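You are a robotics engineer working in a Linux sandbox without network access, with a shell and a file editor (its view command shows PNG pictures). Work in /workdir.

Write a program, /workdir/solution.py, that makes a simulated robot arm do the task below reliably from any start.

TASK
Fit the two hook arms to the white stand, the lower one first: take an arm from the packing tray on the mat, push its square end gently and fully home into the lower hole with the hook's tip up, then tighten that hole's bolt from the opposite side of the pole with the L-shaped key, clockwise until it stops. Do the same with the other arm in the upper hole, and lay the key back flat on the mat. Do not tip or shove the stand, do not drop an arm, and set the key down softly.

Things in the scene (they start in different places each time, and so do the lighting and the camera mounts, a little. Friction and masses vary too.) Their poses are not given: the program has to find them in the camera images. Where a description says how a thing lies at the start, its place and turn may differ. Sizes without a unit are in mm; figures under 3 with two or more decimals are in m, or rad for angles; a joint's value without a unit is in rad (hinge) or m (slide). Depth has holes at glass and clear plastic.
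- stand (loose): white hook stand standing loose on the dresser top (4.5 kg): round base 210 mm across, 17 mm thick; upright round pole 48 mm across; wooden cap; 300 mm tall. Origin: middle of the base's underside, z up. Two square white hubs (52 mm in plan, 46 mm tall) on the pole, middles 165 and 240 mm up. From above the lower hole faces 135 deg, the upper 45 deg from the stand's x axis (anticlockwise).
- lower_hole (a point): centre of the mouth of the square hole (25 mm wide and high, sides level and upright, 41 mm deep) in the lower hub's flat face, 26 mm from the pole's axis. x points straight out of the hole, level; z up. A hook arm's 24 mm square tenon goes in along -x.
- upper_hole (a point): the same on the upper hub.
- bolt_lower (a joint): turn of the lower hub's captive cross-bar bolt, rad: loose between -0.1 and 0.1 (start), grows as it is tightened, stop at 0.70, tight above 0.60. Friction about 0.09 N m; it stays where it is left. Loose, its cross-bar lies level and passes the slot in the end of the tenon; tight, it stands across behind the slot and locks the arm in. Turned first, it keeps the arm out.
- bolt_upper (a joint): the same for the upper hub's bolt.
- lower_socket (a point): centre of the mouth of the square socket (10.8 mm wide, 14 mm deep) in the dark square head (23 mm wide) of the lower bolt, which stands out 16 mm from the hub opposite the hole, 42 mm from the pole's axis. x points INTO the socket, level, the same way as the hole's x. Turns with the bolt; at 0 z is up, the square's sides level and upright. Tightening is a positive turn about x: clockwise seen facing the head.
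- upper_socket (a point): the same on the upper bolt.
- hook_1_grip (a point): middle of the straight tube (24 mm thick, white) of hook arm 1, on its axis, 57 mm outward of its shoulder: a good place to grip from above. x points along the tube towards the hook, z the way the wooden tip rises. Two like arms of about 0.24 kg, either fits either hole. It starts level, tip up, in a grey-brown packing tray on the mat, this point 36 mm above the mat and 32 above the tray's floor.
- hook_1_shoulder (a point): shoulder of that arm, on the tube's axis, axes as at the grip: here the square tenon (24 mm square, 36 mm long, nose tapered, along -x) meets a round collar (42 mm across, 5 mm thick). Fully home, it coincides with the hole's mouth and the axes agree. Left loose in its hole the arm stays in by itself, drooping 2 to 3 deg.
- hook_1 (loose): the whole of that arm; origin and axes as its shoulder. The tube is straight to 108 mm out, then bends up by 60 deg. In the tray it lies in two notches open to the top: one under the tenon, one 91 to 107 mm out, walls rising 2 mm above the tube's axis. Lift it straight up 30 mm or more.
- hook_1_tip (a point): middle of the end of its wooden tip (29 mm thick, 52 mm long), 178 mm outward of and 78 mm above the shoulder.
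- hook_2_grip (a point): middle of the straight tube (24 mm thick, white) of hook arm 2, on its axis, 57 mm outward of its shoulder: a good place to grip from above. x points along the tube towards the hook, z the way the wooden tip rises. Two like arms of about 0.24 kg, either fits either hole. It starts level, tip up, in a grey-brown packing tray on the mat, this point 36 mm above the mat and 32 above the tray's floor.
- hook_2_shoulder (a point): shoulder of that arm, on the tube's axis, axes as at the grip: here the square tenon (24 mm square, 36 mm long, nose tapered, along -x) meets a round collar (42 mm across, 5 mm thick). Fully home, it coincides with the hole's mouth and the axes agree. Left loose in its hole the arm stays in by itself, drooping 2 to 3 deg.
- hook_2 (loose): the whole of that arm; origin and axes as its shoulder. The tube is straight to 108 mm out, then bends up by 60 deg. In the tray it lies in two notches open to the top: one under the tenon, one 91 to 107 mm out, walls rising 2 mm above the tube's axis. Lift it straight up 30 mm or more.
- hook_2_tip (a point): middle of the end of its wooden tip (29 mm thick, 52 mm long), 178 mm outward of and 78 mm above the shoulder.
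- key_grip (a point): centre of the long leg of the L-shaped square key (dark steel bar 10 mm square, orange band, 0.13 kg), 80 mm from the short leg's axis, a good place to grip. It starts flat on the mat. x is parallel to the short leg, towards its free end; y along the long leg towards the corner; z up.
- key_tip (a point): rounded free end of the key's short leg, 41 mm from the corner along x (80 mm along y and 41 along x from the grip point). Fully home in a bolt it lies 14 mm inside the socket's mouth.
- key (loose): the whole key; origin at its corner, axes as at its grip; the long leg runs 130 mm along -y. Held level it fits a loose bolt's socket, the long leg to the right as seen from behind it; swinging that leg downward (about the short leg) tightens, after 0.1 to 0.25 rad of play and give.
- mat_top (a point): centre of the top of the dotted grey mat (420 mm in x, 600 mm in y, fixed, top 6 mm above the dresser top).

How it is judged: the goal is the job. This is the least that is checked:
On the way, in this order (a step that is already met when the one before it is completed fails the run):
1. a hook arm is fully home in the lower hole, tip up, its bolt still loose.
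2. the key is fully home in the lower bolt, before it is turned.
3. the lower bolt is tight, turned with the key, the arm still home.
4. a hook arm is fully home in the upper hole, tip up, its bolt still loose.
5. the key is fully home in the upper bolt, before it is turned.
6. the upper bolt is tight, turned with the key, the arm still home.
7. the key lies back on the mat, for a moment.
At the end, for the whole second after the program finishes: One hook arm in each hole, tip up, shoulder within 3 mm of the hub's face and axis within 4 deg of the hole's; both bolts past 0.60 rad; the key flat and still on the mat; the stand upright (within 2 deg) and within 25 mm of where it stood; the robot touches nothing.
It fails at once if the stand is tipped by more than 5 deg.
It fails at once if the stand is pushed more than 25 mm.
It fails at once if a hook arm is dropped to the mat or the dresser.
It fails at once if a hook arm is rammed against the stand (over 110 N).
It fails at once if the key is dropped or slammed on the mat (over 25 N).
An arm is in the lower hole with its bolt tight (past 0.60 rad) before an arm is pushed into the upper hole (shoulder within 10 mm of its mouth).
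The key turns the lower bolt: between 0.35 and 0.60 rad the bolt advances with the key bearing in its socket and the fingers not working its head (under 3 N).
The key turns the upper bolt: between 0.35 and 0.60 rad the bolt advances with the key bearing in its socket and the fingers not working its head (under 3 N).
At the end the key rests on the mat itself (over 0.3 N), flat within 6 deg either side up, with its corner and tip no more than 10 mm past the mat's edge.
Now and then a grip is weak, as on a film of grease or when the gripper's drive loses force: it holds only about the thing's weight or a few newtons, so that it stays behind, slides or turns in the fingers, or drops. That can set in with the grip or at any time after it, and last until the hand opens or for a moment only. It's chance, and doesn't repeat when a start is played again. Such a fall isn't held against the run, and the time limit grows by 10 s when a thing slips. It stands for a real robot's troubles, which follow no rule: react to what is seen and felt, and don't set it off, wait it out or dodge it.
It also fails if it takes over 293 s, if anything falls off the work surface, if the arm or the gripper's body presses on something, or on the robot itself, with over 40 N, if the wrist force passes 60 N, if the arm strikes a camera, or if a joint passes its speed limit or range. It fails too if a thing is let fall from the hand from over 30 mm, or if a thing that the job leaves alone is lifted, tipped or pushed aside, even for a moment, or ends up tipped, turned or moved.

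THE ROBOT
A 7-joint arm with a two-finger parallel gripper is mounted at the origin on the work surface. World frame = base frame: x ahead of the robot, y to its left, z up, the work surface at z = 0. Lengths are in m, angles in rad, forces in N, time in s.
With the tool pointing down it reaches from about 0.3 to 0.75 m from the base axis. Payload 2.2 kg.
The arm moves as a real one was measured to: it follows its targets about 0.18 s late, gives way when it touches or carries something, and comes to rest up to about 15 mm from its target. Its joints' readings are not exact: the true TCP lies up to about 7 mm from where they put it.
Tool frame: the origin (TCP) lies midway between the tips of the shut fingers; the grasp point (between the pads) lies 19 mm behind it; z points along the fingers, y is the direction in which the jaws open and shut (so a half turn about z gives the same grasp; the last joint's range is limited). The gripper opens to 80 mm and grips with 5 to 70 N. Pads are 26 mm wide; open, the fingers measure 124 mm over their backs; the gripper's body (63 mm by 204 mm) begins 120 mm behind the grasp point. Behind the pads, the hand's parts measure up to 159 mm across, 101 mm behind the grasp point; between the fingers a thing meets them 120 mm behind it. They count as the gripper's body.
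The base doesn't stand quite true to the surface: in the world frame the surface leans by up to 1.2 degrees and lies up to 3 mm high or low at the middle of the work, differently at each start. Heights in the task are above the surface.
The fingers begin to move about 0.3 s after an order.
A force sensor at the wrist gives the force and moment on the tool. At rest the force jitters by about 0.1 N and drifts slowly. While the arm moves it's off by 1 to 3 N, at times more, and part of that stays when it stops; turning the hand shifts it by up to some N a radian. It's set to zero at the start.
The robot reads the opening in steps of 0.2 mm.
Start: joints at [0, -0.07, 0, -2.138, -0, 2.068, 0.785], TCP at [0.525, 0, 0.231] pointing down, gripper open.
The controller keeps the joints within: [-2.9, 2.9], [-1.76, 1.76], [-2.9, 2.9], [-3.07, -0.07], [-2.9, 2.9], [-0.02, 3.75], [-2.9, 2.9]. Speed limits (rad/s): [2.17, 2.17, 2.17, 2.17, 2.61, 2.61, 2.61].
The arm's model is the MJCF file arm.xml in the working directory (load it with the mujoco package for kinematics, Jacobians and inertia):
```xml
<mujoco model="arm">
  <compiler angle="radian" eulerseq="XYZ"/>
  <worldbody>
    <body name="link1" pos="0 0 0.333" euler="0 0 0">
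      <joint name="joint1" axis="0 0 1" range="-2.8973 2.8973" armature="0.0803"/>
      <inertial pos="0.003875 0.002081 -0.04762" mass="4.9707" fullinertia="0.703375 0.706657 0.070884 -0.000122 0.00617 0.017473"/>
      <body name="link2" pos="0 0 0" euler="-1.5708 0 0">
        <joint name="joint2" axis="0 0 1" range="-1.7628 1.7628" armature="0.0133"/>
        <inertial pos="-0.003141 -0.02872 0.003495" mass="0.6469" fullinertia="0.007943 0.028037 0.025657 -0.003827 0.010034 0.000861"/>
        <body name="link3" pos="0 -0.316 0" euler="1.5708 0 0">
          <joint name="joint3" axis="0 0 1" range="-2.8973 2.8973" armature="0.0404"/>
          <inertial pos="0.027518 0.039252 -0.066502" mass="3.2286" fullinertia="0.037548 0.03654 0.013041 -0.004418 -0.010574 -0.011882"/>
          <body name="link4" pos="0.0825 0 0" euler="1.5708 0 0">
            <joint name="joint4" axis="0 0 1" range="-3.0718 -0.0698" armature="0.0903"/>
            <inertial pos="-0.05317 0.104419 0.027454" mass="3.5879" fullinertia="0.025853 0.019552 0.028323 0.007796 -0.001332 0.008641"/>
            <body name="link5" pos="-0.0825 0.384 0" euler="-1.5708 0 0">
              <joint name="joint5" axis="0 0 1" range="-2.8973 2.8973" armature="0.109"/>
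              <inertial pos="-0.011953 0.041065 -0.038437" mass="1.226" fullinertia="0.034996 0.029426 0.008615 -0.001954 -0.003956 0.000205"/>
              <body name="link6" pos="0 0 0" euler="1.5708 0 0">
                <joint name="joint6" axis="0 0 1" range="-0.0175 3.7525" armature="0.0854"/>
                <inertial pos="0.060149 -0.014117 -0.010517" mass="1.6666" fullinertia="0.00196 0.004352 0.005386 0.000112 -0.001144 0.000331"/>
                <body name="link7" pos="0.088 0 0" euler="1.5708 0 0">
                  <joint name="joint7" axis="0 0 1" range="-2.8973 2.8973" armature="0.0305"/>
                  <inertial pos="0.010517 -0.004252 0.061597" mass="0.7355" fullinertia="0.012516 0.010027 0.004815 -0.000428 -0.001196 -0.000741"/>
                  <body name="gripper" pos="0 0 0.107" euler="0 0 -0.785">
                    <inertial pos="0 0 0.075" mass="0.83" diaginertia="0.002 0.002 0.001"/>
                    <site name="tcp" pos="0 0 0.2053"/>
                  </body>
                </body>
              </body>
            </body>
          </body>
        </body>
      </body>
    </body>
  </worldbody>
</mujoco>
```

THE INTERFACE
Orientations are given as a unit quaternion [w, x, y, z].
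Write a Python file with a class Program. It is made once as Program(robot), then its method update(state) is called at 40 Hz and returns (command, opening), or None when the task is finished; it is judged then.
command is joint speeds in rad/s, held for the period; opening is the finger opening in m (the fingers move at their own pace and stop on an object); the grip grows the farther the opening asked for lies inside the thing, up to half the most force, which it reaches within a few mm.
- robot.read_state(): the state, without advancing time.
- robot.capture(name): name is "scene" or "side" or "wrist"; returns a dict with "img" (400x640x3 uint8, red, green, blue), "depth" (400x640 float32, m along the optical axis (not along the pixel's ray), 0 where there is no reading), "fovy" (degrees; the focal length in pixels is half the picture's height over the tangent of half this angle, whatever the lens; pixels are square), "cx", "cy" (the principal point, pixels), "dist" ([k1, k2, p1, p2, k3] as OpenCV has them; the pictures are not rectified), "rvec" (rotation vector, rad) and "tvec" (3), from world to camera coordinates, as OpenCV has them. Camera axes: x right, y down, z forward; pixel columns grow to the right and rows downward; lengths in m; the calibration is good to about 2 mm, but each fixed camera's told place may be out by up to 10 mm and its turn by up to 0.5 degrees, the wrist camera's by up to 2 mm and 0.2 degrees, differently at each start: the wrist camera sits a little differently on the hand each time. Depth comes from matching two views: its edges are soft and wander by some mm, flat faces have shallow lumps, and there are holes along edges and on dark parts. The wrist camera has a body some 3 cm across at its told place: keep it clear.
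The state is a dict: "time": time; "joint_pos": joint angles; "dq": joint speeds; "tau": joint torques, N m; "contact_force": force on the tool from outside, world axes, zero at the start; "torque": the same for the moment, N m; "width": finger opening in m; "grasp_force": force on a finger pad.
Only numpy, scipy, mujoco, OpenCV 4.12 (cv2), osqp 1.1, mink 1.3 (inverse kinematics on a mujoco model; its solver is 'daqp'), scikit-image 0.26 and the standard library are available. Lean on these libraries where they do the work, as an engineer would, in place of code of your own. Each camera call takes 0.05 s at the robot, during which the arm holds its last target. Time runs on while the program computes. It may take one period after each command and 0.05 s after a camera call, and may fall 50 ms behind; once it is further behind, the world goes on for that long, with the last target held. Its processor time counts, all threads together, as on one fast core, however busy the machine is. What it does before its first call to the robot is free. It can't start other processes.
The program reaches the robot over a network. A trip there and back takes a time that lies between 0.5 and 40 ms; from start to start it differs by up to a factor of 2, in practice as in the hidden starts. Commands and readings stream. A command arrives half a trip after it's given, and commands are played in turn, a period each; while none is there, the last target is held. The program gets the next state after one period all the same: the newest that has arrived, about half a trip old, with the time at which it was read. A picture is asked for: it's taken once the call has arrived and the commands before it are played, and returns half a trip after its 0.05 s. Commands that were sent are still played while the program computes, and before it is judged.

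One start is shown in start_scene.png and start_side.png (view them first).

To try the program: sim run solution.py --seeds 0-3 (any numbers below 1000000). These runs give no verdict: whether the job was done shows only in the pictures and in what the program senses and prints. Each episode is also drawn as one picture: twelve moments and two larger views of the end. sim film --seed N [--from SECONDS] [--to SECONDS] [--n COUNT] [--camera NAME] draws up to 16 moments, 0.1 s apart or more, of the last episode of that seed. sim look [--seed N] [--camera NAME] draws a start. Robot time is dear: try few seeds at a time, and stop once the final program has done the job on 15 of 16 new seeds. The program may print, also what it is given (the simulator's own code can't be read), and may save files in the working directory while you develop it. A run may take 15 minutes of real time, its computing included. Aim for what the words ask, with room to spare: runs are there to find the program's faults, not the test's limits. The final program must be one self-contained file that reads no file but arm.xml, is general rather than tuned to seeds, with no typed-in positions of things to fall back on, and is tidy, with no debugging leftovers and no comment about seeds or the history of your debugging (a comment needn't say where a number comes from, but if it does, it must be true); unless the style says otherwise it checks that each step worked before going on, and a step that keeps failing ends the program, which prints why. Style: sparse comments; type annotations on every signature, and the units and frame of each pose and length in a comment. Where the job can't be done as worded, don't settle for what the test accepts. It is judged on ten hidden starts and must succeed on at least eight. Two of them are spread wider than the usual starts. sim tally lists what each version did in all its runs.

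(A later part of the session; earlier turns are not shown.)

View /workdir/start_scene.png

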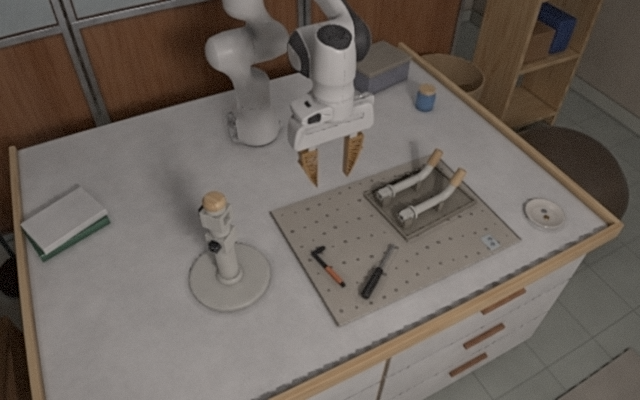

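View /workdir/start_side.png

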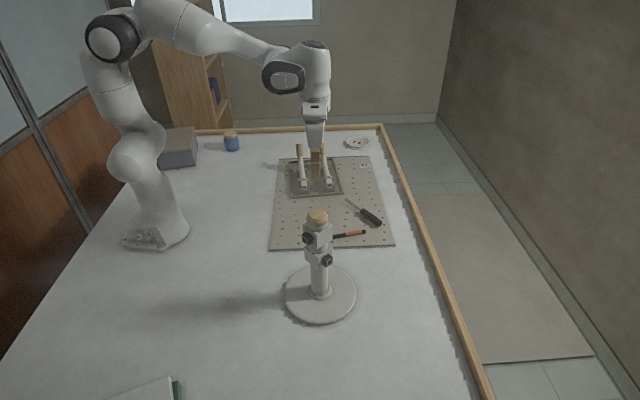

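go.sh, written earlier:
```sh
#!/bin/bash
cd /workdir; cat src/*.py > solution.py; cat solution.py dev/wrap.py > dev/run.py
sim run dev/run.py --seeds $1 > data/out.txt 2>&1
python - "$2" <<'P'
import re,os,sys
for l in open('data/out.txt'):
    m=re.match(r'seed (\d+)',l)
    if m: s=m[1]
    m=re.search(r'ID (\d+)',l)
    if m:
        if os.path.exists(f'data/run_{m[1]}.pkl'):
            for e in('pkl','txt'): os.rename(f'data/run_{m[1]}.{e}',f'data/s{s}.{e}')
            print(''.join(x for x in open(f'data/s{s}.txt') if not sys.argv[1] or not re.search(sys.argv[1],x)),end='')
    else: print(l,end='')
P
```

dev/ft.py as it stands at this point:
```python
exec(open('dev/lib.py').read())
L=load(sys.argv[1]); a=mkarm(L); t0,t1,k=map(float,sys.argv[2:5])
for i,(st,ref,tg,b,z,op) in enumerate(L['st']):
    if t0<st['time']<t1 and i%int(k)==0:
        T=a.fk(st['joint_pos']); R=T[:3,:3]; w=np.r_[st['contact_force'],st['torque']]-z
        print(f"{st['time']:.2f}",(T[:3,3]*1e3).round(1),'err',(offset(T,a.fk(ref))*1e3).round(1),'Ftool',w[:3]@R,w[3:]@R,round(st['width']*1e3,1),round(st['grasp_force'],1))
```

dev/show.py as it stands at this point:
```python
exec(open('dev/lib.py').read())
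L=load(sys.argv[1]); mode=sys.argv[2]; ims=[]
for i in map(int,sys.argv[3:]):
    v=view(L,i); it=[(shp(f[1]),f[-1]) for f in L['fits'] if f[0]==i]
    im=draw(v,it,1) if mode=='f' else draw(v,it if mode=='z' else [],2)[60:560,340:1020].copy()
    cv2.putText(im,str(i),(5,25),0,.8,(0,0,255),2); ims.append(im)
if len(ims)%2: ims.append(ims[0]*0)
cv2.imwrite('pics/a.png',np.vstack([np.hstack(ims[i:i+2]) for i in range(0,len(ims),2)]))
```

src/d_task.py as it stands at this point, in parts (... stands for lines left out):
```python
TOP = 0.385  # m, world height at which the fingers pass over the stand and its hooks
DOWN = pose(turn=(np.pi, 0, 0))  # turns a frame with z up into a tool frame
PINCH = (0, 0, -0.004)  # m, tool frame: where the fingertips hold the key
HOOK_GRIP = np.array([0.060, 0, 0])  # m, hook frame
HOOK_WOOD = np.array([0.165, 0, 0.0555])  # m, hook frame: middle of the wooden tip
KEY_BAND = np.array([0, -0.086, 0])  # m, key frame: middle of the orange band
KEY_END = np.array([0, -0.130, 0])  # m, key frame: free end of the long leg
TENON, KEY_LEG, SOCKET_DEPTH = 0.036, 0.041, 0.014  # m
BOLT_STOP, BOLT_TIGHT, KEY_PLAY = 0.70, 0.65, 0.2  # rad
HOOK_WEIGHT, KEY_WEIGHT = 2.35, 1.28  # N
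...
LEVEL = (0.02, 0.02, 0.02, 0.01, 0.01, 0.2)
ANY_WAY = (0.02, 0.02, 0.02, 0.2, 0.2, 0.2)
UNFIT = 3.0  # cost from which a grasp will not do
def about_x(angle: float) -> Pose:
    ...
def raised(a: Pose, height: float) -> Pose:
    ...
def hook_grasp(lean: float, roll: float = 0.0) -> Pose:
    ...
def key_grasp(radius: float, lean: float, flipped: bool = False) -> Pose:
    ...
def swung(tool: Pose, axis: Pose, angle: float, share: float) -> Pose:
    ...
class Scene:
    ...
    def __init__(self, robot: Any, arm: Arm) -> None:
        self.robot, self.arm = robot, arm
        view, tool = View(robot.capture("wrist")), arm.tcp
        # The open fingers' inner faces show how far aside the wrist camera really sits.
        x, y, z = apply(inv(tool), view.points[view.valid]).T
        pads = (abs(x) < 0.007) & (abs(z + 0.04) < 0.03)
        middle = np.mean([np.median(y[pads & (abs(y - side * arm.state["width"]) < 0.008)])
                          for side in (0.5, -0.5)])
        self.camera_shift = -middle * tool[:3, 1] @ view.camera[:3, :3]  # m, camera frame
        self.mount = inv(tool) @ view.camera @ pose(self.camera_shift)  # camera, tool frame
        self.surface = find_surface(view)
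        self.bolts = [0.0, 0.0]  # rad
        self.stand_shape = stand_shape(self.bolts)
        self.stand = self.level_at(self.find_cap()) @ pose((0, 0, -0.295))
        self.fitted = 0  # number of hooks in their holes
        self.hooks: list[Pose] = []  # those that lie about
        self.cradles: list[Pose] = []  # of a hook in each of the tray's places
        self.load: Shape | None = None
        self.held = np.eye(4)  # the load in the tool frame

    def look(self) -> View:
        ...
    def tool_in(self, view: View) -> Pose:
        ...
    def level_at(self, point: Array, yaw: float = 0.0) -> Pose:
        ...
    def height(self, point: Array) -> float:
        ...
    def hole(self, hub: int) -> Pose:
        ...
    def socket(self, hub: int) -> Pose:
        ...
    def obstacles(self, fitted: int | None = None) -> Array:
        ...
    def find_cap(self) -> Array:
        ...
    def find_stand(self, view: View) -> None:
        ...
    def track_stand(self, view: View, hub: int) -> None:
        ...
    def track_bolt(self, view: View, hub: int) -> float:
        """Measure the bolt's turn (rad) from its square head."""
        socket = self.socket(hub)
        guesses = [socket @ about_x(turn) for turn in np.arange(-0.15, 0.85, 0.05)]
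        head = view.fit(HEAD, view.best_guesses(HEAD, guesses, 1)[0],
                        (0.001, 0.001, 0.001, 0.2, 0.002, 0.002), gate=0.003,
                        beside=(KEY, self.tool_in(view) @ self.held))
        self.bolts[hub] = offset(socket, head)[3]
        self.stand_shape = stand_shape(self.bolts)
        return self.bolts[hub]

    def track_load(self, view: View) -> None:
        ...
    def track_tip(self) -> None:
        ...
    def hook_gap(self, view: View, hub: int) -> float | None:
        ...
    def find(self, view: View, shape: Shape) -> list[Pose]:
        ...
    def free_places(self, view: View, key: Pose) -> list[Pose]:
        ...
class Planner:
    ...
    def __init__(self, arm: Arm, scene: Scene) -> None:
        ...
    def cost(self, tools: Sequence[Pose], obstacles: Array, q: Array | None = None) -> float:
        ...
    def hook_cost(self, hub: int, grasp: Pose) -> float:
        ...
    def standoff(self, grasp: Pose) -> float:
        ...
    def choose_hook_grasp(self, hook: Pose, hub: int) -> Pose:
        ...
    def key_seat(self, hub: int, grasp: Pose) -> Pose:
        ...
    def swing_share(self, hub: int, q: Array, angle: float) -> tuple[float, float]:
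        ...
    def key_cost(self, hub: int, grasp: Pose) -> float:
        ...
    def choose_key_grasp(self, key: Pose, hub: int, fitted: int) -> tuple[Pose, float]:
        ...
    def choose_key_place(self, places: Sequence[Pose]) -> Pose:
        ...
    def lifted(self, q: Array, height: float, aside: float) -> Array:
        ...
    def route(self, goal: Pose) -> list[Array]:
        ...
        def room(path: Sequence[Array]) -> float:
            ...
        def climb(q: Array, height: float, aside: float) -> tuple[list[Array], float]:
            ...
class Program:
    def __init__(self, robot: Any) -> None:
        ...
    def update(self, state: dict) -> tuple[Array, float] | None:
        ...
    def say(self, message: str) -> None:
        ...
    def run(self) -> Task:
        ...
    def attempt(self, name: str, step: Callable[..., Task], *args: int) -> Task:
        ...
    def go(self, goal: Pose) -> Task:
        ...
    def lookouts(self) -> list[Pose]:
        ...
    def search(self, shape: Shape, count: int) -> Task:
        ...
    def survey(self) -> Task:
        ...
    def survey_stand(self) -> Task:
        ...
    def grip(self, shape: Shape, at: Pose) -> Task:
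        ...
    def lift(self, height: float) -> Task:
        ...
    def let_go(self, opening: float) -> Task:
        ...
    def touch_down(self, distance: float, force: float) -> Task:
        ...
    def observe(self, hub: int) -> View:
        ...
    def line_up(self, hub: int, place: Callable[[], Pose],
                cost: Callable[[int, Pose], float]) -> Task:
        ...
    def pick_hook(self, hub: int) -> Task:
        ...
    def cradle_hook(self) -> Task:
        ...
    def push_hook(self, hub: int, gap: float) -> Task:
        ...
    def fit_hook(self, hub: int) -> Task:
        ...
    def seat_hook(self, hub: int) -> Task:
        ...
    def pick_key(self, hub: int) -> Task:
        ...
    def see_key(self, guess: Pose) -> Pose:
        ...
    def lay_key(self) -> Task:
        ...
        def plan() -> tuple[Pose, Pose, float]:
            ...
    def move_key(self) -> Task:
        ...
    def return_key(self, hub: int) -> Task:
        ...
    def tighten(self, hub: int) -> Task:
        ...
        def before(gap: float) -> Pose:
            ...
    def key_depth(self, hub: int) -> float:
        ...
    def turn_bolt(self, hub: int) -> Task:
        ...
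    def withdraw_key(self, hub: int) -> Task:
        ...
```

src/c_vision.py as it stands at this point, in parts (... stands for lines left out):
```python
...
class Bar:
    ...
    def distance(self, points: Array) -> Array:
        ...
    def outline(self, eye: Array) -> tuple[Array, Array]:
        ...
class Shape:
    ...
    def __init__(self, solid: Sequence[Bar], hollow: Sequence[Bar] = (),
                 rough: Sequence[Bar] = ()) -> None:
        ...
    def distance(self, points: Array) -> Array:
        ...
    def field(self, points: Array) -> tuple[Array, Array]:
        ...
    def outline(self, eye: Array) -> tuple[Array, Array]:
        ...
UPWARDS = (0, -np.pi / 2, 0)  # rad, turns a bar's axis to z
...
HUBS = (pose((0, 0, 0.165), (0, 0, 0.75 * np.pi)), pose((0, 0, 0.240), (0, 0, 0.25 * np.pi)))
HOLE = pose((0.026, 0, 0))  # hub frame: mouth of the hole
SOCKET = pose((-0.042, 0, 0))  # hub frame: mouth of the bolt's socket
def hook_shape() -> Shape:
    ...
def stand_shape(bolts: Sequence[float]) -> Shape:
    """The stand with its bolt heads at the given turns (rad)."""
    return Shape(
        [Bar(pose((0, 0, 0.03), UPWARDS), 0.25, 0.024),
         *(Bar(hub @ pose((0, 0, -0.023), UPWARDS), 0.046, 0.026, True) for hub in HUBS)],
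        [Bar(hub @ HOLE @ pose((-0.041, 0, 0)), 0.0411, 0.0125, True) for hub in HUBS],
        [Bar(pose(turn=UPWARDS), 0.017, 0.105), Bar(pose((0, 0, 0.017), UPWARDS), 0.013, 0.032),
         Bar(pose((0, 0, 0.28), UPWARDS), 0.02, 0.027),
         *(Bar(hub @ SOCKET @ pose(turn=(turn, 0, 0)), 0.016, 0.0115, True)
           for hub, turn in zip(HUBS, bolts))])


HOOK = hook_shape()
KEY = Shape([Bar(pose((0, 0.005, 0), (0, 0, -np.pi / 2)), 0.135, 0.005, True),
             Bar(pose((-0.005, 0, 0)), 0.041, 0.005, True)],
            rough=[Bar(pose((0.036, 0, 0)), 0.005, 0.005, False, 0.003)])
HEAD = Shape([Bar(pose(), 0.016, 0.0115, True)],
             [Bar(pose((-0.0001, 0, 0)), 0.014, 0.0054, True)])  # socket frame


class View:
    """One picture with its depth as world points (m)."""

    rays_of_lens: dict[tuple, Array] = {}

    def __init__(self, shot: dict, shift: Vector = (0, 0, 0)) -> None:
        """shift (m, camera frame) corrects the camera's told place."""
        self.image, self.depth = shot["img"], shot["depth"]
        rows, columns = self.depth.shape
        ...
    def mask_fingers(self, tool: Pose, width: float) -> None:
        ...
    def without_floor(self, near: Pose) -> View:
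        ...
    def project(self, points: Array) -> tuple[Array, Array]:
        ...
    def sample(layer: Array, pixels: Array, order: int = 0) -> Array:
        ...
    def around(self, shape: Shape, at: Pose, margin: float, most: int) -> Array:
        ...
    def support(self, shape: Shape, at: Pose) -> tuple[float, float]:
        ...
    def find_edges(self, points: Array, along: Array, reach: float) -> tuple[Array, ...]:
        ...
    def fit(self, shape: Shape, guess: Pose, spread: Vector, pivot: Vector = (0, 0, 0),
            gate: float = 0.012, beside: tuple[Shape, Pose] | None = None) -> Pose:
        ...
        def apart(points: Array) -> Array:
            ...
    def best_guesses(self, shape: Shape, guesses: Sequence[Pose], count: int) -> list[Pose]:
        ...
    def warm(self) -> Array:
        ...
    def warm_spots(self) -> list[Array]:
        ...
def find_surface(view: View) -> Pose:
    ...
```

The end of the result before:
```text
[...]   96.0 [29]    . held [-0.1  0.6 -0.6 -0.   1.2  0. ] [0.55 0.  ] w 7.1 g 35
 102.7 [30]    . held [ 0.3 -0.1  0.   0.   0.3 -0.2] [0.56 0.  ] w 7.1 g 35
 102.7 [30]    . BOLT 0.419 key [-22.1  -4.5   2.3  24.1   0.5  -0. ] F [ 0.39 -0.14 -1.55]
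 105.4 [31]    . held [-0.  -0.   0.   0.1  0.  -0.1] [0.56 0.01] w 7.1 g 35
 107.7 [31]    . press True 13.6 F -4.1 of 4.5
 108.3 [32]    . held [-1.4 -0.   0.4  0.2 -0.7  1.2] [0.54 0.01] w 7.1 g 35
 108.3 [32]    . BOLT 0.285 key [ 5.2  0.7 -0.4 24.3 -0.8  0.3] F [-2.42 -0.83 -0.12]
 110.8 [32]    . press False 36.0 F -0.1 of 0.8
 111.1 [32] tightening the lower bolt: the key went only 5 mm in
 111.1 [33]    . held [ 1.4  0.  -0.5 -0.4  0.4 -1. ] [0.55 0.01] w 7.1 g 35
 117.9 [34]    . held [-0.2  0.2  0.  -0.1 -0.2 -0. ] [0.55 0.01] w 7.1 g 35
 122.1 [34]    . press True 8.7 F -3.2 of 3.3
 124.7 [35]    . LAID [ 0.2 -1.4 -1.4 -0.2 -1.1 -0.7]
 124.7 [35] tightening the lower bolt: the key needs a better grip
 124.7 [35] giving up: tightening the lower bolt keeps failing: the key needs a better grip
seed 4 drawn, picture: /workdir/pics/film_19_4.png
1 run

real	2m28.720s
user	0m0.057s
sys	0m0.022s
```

```bash
cd /workdir; cp data/s4.pkl data/s4a.pkl; cp data/s1.pkl data/s1a.pkl; cat > dev/t7.py <<'E'
exec(open('dev/lib.py').read()); ims=[]
L=load('4a')
for i in (18,24,30,32):
    v=view(L,i); S=[f for f in L['fits'] if f[0]==i and not isinstance(f[1],str)][0][-1]; H=[f for f in L['fits'] if f[0]==i and f[1]=='HEAD'][0]; so=S@HUBS[0]@SOCKET
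    print(fmt(inv(so)@H[2]),fmt(inv(so)@H[3])); u=v.project(so[None,:3,3])[0][0].astype(int)
    sl=np.s_[(u[1]-40)*5:(u[1]+40)*5,(u[0]-40)*5:(u[0]+50)*5]; a=draw(v,[],5)[sl]
    P=apply(inv(so),v.points[v.valid]); P=P[(P[:,0]>-.002)&(P[:,0]<.013)&(norm(P[:,1:])<.024)]; b=np.zeros((400,400,3),'u1')
    for p in P: cv2.circle(b,(int(200+p[1]*8e3),int(200-p[2]*8e3)),1,(255,int(p[0]*2e4),int(p[0]*2e4)))
    cv2.rectangle(b,(108,108),(292,292),(0,120,0))
    ims.append(np.hstack([cv2.convertScaleAbs(a,alpha=1.8),draw(v,[(HEAD,H[-1]),(stand_shape([0,0]),S)],5)[sl],b]))
cv2.imwrite('pics/a.png',np.vstack(ims))
E
python dev/t7.py
```

View /workdir/pics/a.png

```text
[ 0.    0.    0.   34.38 -0.   -0.  ] [ 0.02 -0.82  0.36 11.13 -0.01 -0.01]
[ 0.    0.    0.   34.38 -0.   -0.  ] [ 0.12  0.29  1.38 24.19 -0.02  0.01]
[ 0.    0.    0.   34.38  0.   -0.  ] [ 0.01  0.03  1.13 24.02 -0.    0.01]
[ 0.    0.    0.   31.51  0.   -0.  ] [ 0.33 -0.19  0.63 16.35 -0.   -0.  ]
```

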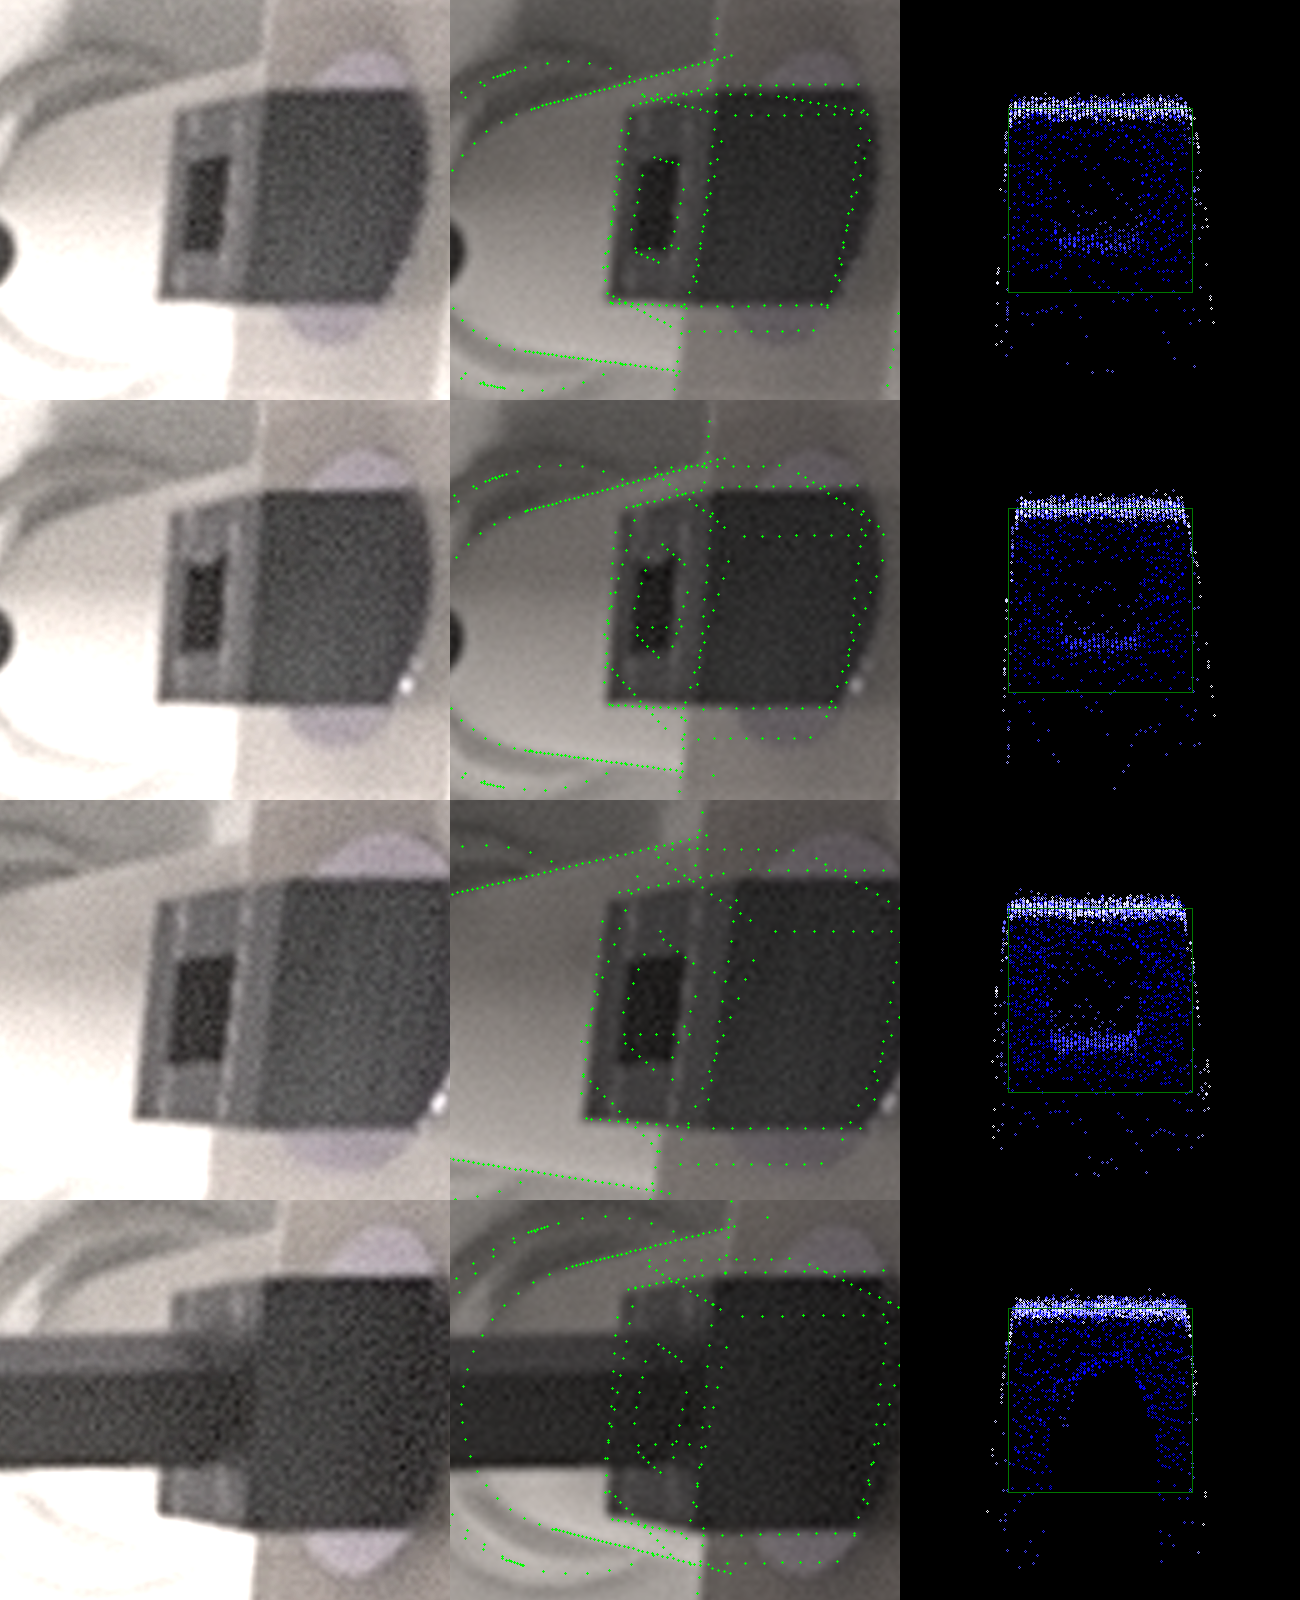

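```bash
cd /workdir; python - <<'E'
exec(open('dev/rep.py').read())
s=open('src/d_task.py').read()
a=s.index('        """Measure the bolt'); b=s.index('        self.stand_shape = stand_shape(self.bolts)\n        return')
s=s[:a]+'''        """Measure the bolt's turn (rad) from the cross-section of its square head."""
        x, y, z = apply(inv(self.socket(hub)), view.points[view.valid]).T
        section = (y + 1j * z)[(abs(x - 0.0075) < 0.005) & (abs(np.hypot(y, z) - 0.014) < 0.005)]
        if len(section) < 40:
            raise Failure("the bolt's head is not in sight")
        turns = np.arange(-0.3, 1.0, 0.005)
        unturned = section * np.exp(-1j * turns[:, None])
        gaps = np.maximum(abs(unturned.real), abs(unturned.imag)) - 0.0115
        gaps -= np.clip(np.median(gaps, 1, keepdims=True), -0.0007, 0.0007)
        self.bolts[hub] = turns[np.log1p((gaps / 0.001) ** 2).sum(1).argmin()]
'''+s[b:]
open('src/d_task.py','w').write(s)
s=open('src/c_vision.py').read(); a=s.index('HEAD = Shape'); b=s.index('\n\nclass View'); open('src/c_vision.py','w').write(s[:a]+s[b:])
E
cat > dev/t8.py <<'E'
exec(open('dev/lib.py').read())
for sd,ii in (('4a',(18,24,30,31,32)),('1a',(15,16,17,18,19,20,21,32,33,34,35,36,37))):
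  L=load(sd); s=Scene.__new__(Scene); s.bolts=[0,0]
  for i in ii:
    s.stand=[f for f in L['fits'] if f[0]==i and not isinstance(f[1],str)][0][-1]; print(sd,i,np.degrees(s.track_bolt(view(L,i),int(sd=='1a' and i>30))).round(1))
E
python dev/t8.py; time dev/go.sh 4 'route'
```

```text
4a 18 -0.6
4a 24 0.6
4a 30 -0.3
4a 31 0.3
4a 32 0.3
1a 15 4.9
1a 16 6.0
1a 17 5.4
1a 18 5.4
1a 19 4.6
1a 20 18.0
1a 21 17.8
1a 32 2.6
1a 33 3.4
1a 34 2.3
1a 35 2.6
1a 36 9.7
1a 37 10.9
seed 4: ran (6.63 s, 0.72 s of it while the program computed)
  peaks (forces smoothed over 0.04 s; joint_speed as a share of its limit): {'wrist_N': 2.19, 'joint_speed': 0.29}
  printed:
   2.1 [2]    . find [array([466.3, 231.1,  46. ,  -0.4,   0.5,  86.8]), array([565.6, 225.4,  46.2,  -1.1,  -0. ,  86.2])]
   2.1 [3]    . find [array([537.2,  52.2,  15.5,  -0.5,   0.1,  89.9])]
   2.1 [4] finding the parts: ok
   5.3 [5] Traceback (most recent call last):
  File "/workdir/dev/run.py", line 1395, in update
    try: r=super().update(st)
           ~~~~~~~~~~~~~~^^^^
  File "/workdir/dev/run.py", line 988, in update
    return next(self.job), self.arm.opening
           ~~~~^^^^^^^^^^
  File "/workdir/dev/run.py", line 1002, in run
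    yield from self.attempt("finding the stand", self.survey_stand)
  File "/workdir/dev/run.py", line 1015, in attempt
    yield from step(*args)
  File "/workdir/dev/run.py", line 1060, in survey_stand
    scene.find_stand(scene.look())
    ~~~~~~~~~~~~~~~~^^^^^^^^^^^^^^
  File "/workdir/dev/run.py", line 1363, in w
    pre=getattr(s,'held',None); r=o(s,*a,**k); m=f(s,a,r,pre)
                                  ~^^^^^^^^^^
  File "/workdir/dev/run.py", line 728, in find_stand
    self.stand = view.fit(self.stand_shape, guess, LEVEL, (0, 0, 0.26))
                 ~~~~~~~~^^^^^^^^^^^^^^^^^^^^^^^^^^^^^^^^^^^^^^^^^^^^^^
  File "/workdir/dev/run.py", line 1376, in vf
    X=_vf(s,shape,guess,*a,**k); LOG['fits'].append((s.n,'HOOK' if shape is HOOK else 'KEY' if shape is KEY else 'HEAD' if shape is HEAD else list(LOG['p'].scene.bolts),guess,X)); return X
                                                                                                                                    ^^^^
NameError: name 'HEAD' is not defined

seed 4 drawn, picture: /workdir/pics/film_20_4.png
1 run

real	0m12.157s
user	0m0.061s
sys	0m0.019s
```

```bash
cd /workdir; sed -i "s/'HEAD' if shape is HEAD else //" dev/wrap.py; time dev/go.sh 4 'route'
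```

```text
seed 4: stopped at 205.63 s: the program stopped with an error, or used up its computing time (205.63 s, 15.1 s of it while the program computed)
  peaks (forces smoothed over 0.04 s; joint_speed as a share of its limit): {'wrist_N': 12.57, 'joint_speed': 0.62}
  printed:
    Traceback (most recent call last):
      File "/workdir/dev/run.py", line 1403, in update
        if r is None: s.dump()
                      ~~~~~~^^
      File "/workdir/dev/run.py", line 1407, in dump
        pickle.dump({k:v for k,v in LOG.items() if k!='p'}|dict(mount=s.scene.mount),open(f'data/run_{n}.pkl','wb')); open(f'data/run_{n}.txt','w').write('\n'.join(LOG['say'])+'\n'); print('ID',n)
        ~~~~~~~~~~~^^^^^^^^^^^^^^^^^^^^^^^^^^^^^^^^^^^^^^^^^^^^^^^^^^^^^^^^^^^^^^^^^^^^^^^^^^^^^^^^^^^^^^^^^^^^^^^^^
    OSError: [Errno 27] File too large
seed 4 drawn, picture: /workdir/pics/film_21_4.png
1 run

real	5m7.573s
user	0m0.060s
sys	0m0.013s
```

```bash
cd /workdir; ls -la data/run_*; rm data/run_*; grep -v route data/live_*.txt | tail -n +18
```

View /workdir/pics/film_21_4.png

```text
-rw-r--r-- 1 agent agent 67108864 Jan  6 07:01 data/run_5088583.pkl
  29.2 [15]    . GRASP key z [ 0. -0. -1.] r -0.085 pick 0.00 cost 0.93
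  38.2 [16]    . press True 3.1 F -2.1 of 2.4
  41.1 [17]    . held [ 0.4 -0.  -7.3 -4.6 -0.3 -0. ] [0.57 0.02] w 5.6 g 35
  43.1 [18]    . held [ 0.1 -0.1  0.  -0.1 -0.3 -0. ] [0.55 0.03] w 5.6 g 35
  46.7 [18]    . press True 9.0 F -3.2 of 3.4
  49.3 [19]    . LAID [-0.9  0.2 -3.2 -0.2 -0.7 -0.1]
  49.3 [19] tightening the lower bolt: the key needs a better grip
  49.3 [19]    . GRASP key z [ 0. -0. -1.] r -0.085 pick 0.00 cost 0.93
  54.7 [20]    . press True 2.9 F -2.6 of 2.7
  57.8 [21]    . held [ 0.4  0.  -1.7 -1.   0.  -0. ] [0.57 0.01] w 5.9 g 35
  63.6 [22]    . held [-0.2 -0.3 -0.1  0.   0.1  0.3] [0.55 0.02] w 5.9 g 35
  63.6 [22]    . BOLT -0.015 key [-21.9  -4.3   4.2  -0.6  -0.5  -0.9] F [ 6.58 -7.28  3.85]
  66.5 [23]    . held [-0.   0.1 -0.   0.   0.6  0. ] [0.58 0.  ] w 5.9 g 35
  68.3 [24]    . held [ 0.1  0.   0.   0.1 -0.1 -0.1] [0.57 0.01] w 5.9 g 35
  72.2 [24]    . press True 27.0 F -3.9 of 4.5
  73.0 [25]    . held [-3.6 -0.4  1.6  0.9 -1.9  2.1] [0.53 0.01] w 5.9 g 35
  73.0 [25]    . BOLT -0.005 key [14.8 -0.1  1.   0.2 -2.2  1.7] F [-2.7  -1.62  0.88]
  73.0 [25]    . SWING 0.90 [0.84 0.2 ]
  76.2 [26]    . SLIP [  2.1  -5.7  33.1  23.4 -10.1  -3.7] [0.53 0.01] w 5.4 g 35
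  76.2 [26]    . BOLT 0.395 key [ 13.2  -0.6   0.4  31.6 -11.7  -2.2] F [ 1.26  2.29 10.38]
  76.2 [26]    . SWING 0.35 [0.39 0.4 ]
  77.5 [27]    . held [ 0.3  0.   4.6  3.1 -2.9 -0.5] [0.52 0.  ] w 5.2 g 35
  77.5 [27]    . BOLT 0.495 key [ 12.8  -1.3   0.9  37.1 -14.2  -3.5] F [ 1.5   1.51 10.39]
  77.5 [27]    . SWING 0.26 [0.33 0.4 ]
  78.5 [28]    . SLIP [ -2.1  -3.3 -21.1 -14.9   5.4   1.4] [0.54 0.01] w 5.6 g 35
  78.5 [28]    . BOLT 0.520 key [ 15.2   7.9 -39.   22.   -8.9  -2.1] F [ 0.1  -0.25 -0.33]
  80.4 [28]    . press False 36.2 F -6.4 of 11.1
  80.7 [28] tightening the lower bolt: the bolt stopped at 0.52 rad
  80.7 [29]    . held [-0.6 -0.2  0.1 -0.1  2.1  0.4] [0.56 0.02] w 5.6 g 35
  86.7 [30]    . held [ 0.   0.2 -0.2 -0.3  0.2  0.1] [0.57 0.01] w 5.6 g 35
  90.2 [30]    . press True 9.1 F -3.0 of 3.3
  92.9 [31]    . LAID [-0.2 -0.6 -1.8 -0.   0.1 -0.8]
  92.9 [31] tightening the lower bolt: the key needs a better grip
  92.9 [31]    . GRASP key z [ 0.   -0.39 -0.92] r -0.072 pick 0.00 cost 0.54
  98.8 [32]    . press True 6.7 F -2.6 of 2.9
 102.1 [33]    . held [-0.1  0.6 -1.2 -0.6  1.1  0. ] [0.5  0.01] w 4.6 g 35
 108.9 [34]    . held [ 0.2 -0.2 -0.  -0.   0.3 -0.1] [0.5  0.01] w 4.6 g 35
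 108.9 [34]    . BOLT 0.525 key [-22.7  -0.5   1.8  29.3   0.8  -0.4] F [ 0.38  0.16 -1.47]
 111.5 [35]    . held [-0.   0.1  0.2  0.4  0.3 -0.1] [0.5  0.01] w 4.6 g 35
 116.4 [35]    . press True 27.5 F -3.1 of 3.1
 117.0 [36]    . held [-6.1 -0.4  0.4  0.4 -2.6  5.3] [0.47 0.  ] w 4.6 g 35
 117.0 [36]    . BOLT 0.510 key [14.6  0.3  0.8 30.8 -3.6  4. ] F [-2.52 -0.45  0.01]
 117.0 [36]    . SWING 0.36 [0.42 0.3 ]
 119.1 [37]    . SLIP [ 1.6 -1.  13.8 12.2 -4.3 -1.6] [0.76 0.01] w 4.0 g 35
 119.1 [37]    . BOLT 0.705 key [14.2  0.1  0.4 49.6 -7.2  1.1] F [-0.83 -1.3   4.8 ]
 121.7 [37]    . press False 36.6 F -0.6 of 1.4
 122.0 [37] tightening the lower bolt: ok
 122.0 [38]    . SLIP [  3.5  -2.3 -14.8 -13.2   5.8  -3.3] [0.5  0.01] w 4.6 g 35
 129.0 [39]    . held [-0.1  0.2 -0.   0.   0.  -0.3] [0.51 0.01] w 4.6 g 35
 132.9 [39]    . press True 9.0 F -3.1 of 3.3
 135.6 [40]    . LAID [ 0.5 -0.9 -1.1 -0.   0.1 -1. ]
 135.6 [40] laying the key back: ok
 135.6 [40]    . GRASP hook z [ 0.  0. -1.] cost 0.23
 145.5 [42]    . held [-0.7 -0.5 -0.2  1.4 -0.1  0.4] [0.34 0.01] w 19.4 g 35
 148.9 [45]    . held [ 0.5  0.6 -0.1 -1.2 -0.1 -0.5] [0.33 0.  ] w 19.4 g 35
 151.5 [48]    . held [-0.1  0.1  0.   0.8 -0.  -0.1] [0.34 0.  ] w 19.4 g 35
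 155.8 [48]    . press True 52.9 F -7.8 of 8.1
 156.9 [49]    . collar -0.4 kin -0.4
 158.9 [49] fitting the upper arm: ok
 160.1 [50]    . collar 0.0 kin 57.6
 160.1 [50]    . SEAT [ 0.1  0.6 -0.5 -0.   2.6  1.4]
 160.1 [50] checking that the upper arm is home: ok
 160.1 [50]    . GRASP key z [ 0.   -0.39 -0.92] r -0.085 pick 0.00 cost 0.14
 171.7 [51]    . press True 6.6 F -2.6 of 2.9
 175.0 [52]    . held [ 0.1  0.6 -2.3 -1.3  1.5 -0.4] [0.54 0.01] w 4.8 g 35
 179.9 [53]    . held [ 0.1 -0.2 -0.   0.1 -0.3 -0. ] [0.55 0.  ] w 4.8 g 35
 179.9 [53]    . BOLT -0.010 key [-20.1  -2.    3.   -0.5  -0.2  -1.3] F [-0.42 -0.83 -1.53]
 181.8 [54]    . held [ 0.   0.1 -0.1 -0.3 -0.   0.1] [0.55 0.  ] w 4.8 g 35
 185.7 [54]    . press False 28.0 F -3.6 of 4.3
 186.3 [55]    . held [-7.2 -0.4 -0.1  0.1 -1.6  5.2] [0.52 0.  ] w 4.8 g 35
 186.3 [55]    . BOLT 0.010 key [14.1  1.2  1.  -0.9 -1.4  5.4] F [-2.36 -0.1   0.24]
 186.3 [55]    . SWING 0.92 [0.25 0.85]
 190.4 [56]    . held [ 1.4 -0.2  4.1  3.1 -2.1 -0.9] [0.51 0.01] w 4.8 g 35
 190.4 [56]    . BOLT 0.700 key [13.9 -0.2  1.2 47.3 -5.3  3.2] F [-0.45  2.35  4.24]
 192.9 [56]    . press False 36.6 F 0.4 of 0.6
 193.2 [56] tightening the upper bolt: ok
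 193.2 [57]    . held [ 4.9 -0.5 -3.7 -2.5  3.8 -3.5] [0.55 0.  ] w 4.8 g 35
 199.3 [58]    . held [ 0.1  0.3 -0.5 -0.5 -0.1 -0.4] [0.55 0.01] w 4.8 g 35
 203.0 [58]    . press True 9.4 F -3.2 of 3.4
 205.6 [59]    . LAID [ 0.3 -1.1 -1.5 -0.2 -1.  -0.5]
 205.6 [59] laying the key back: ok
 205.6 [59] done
```

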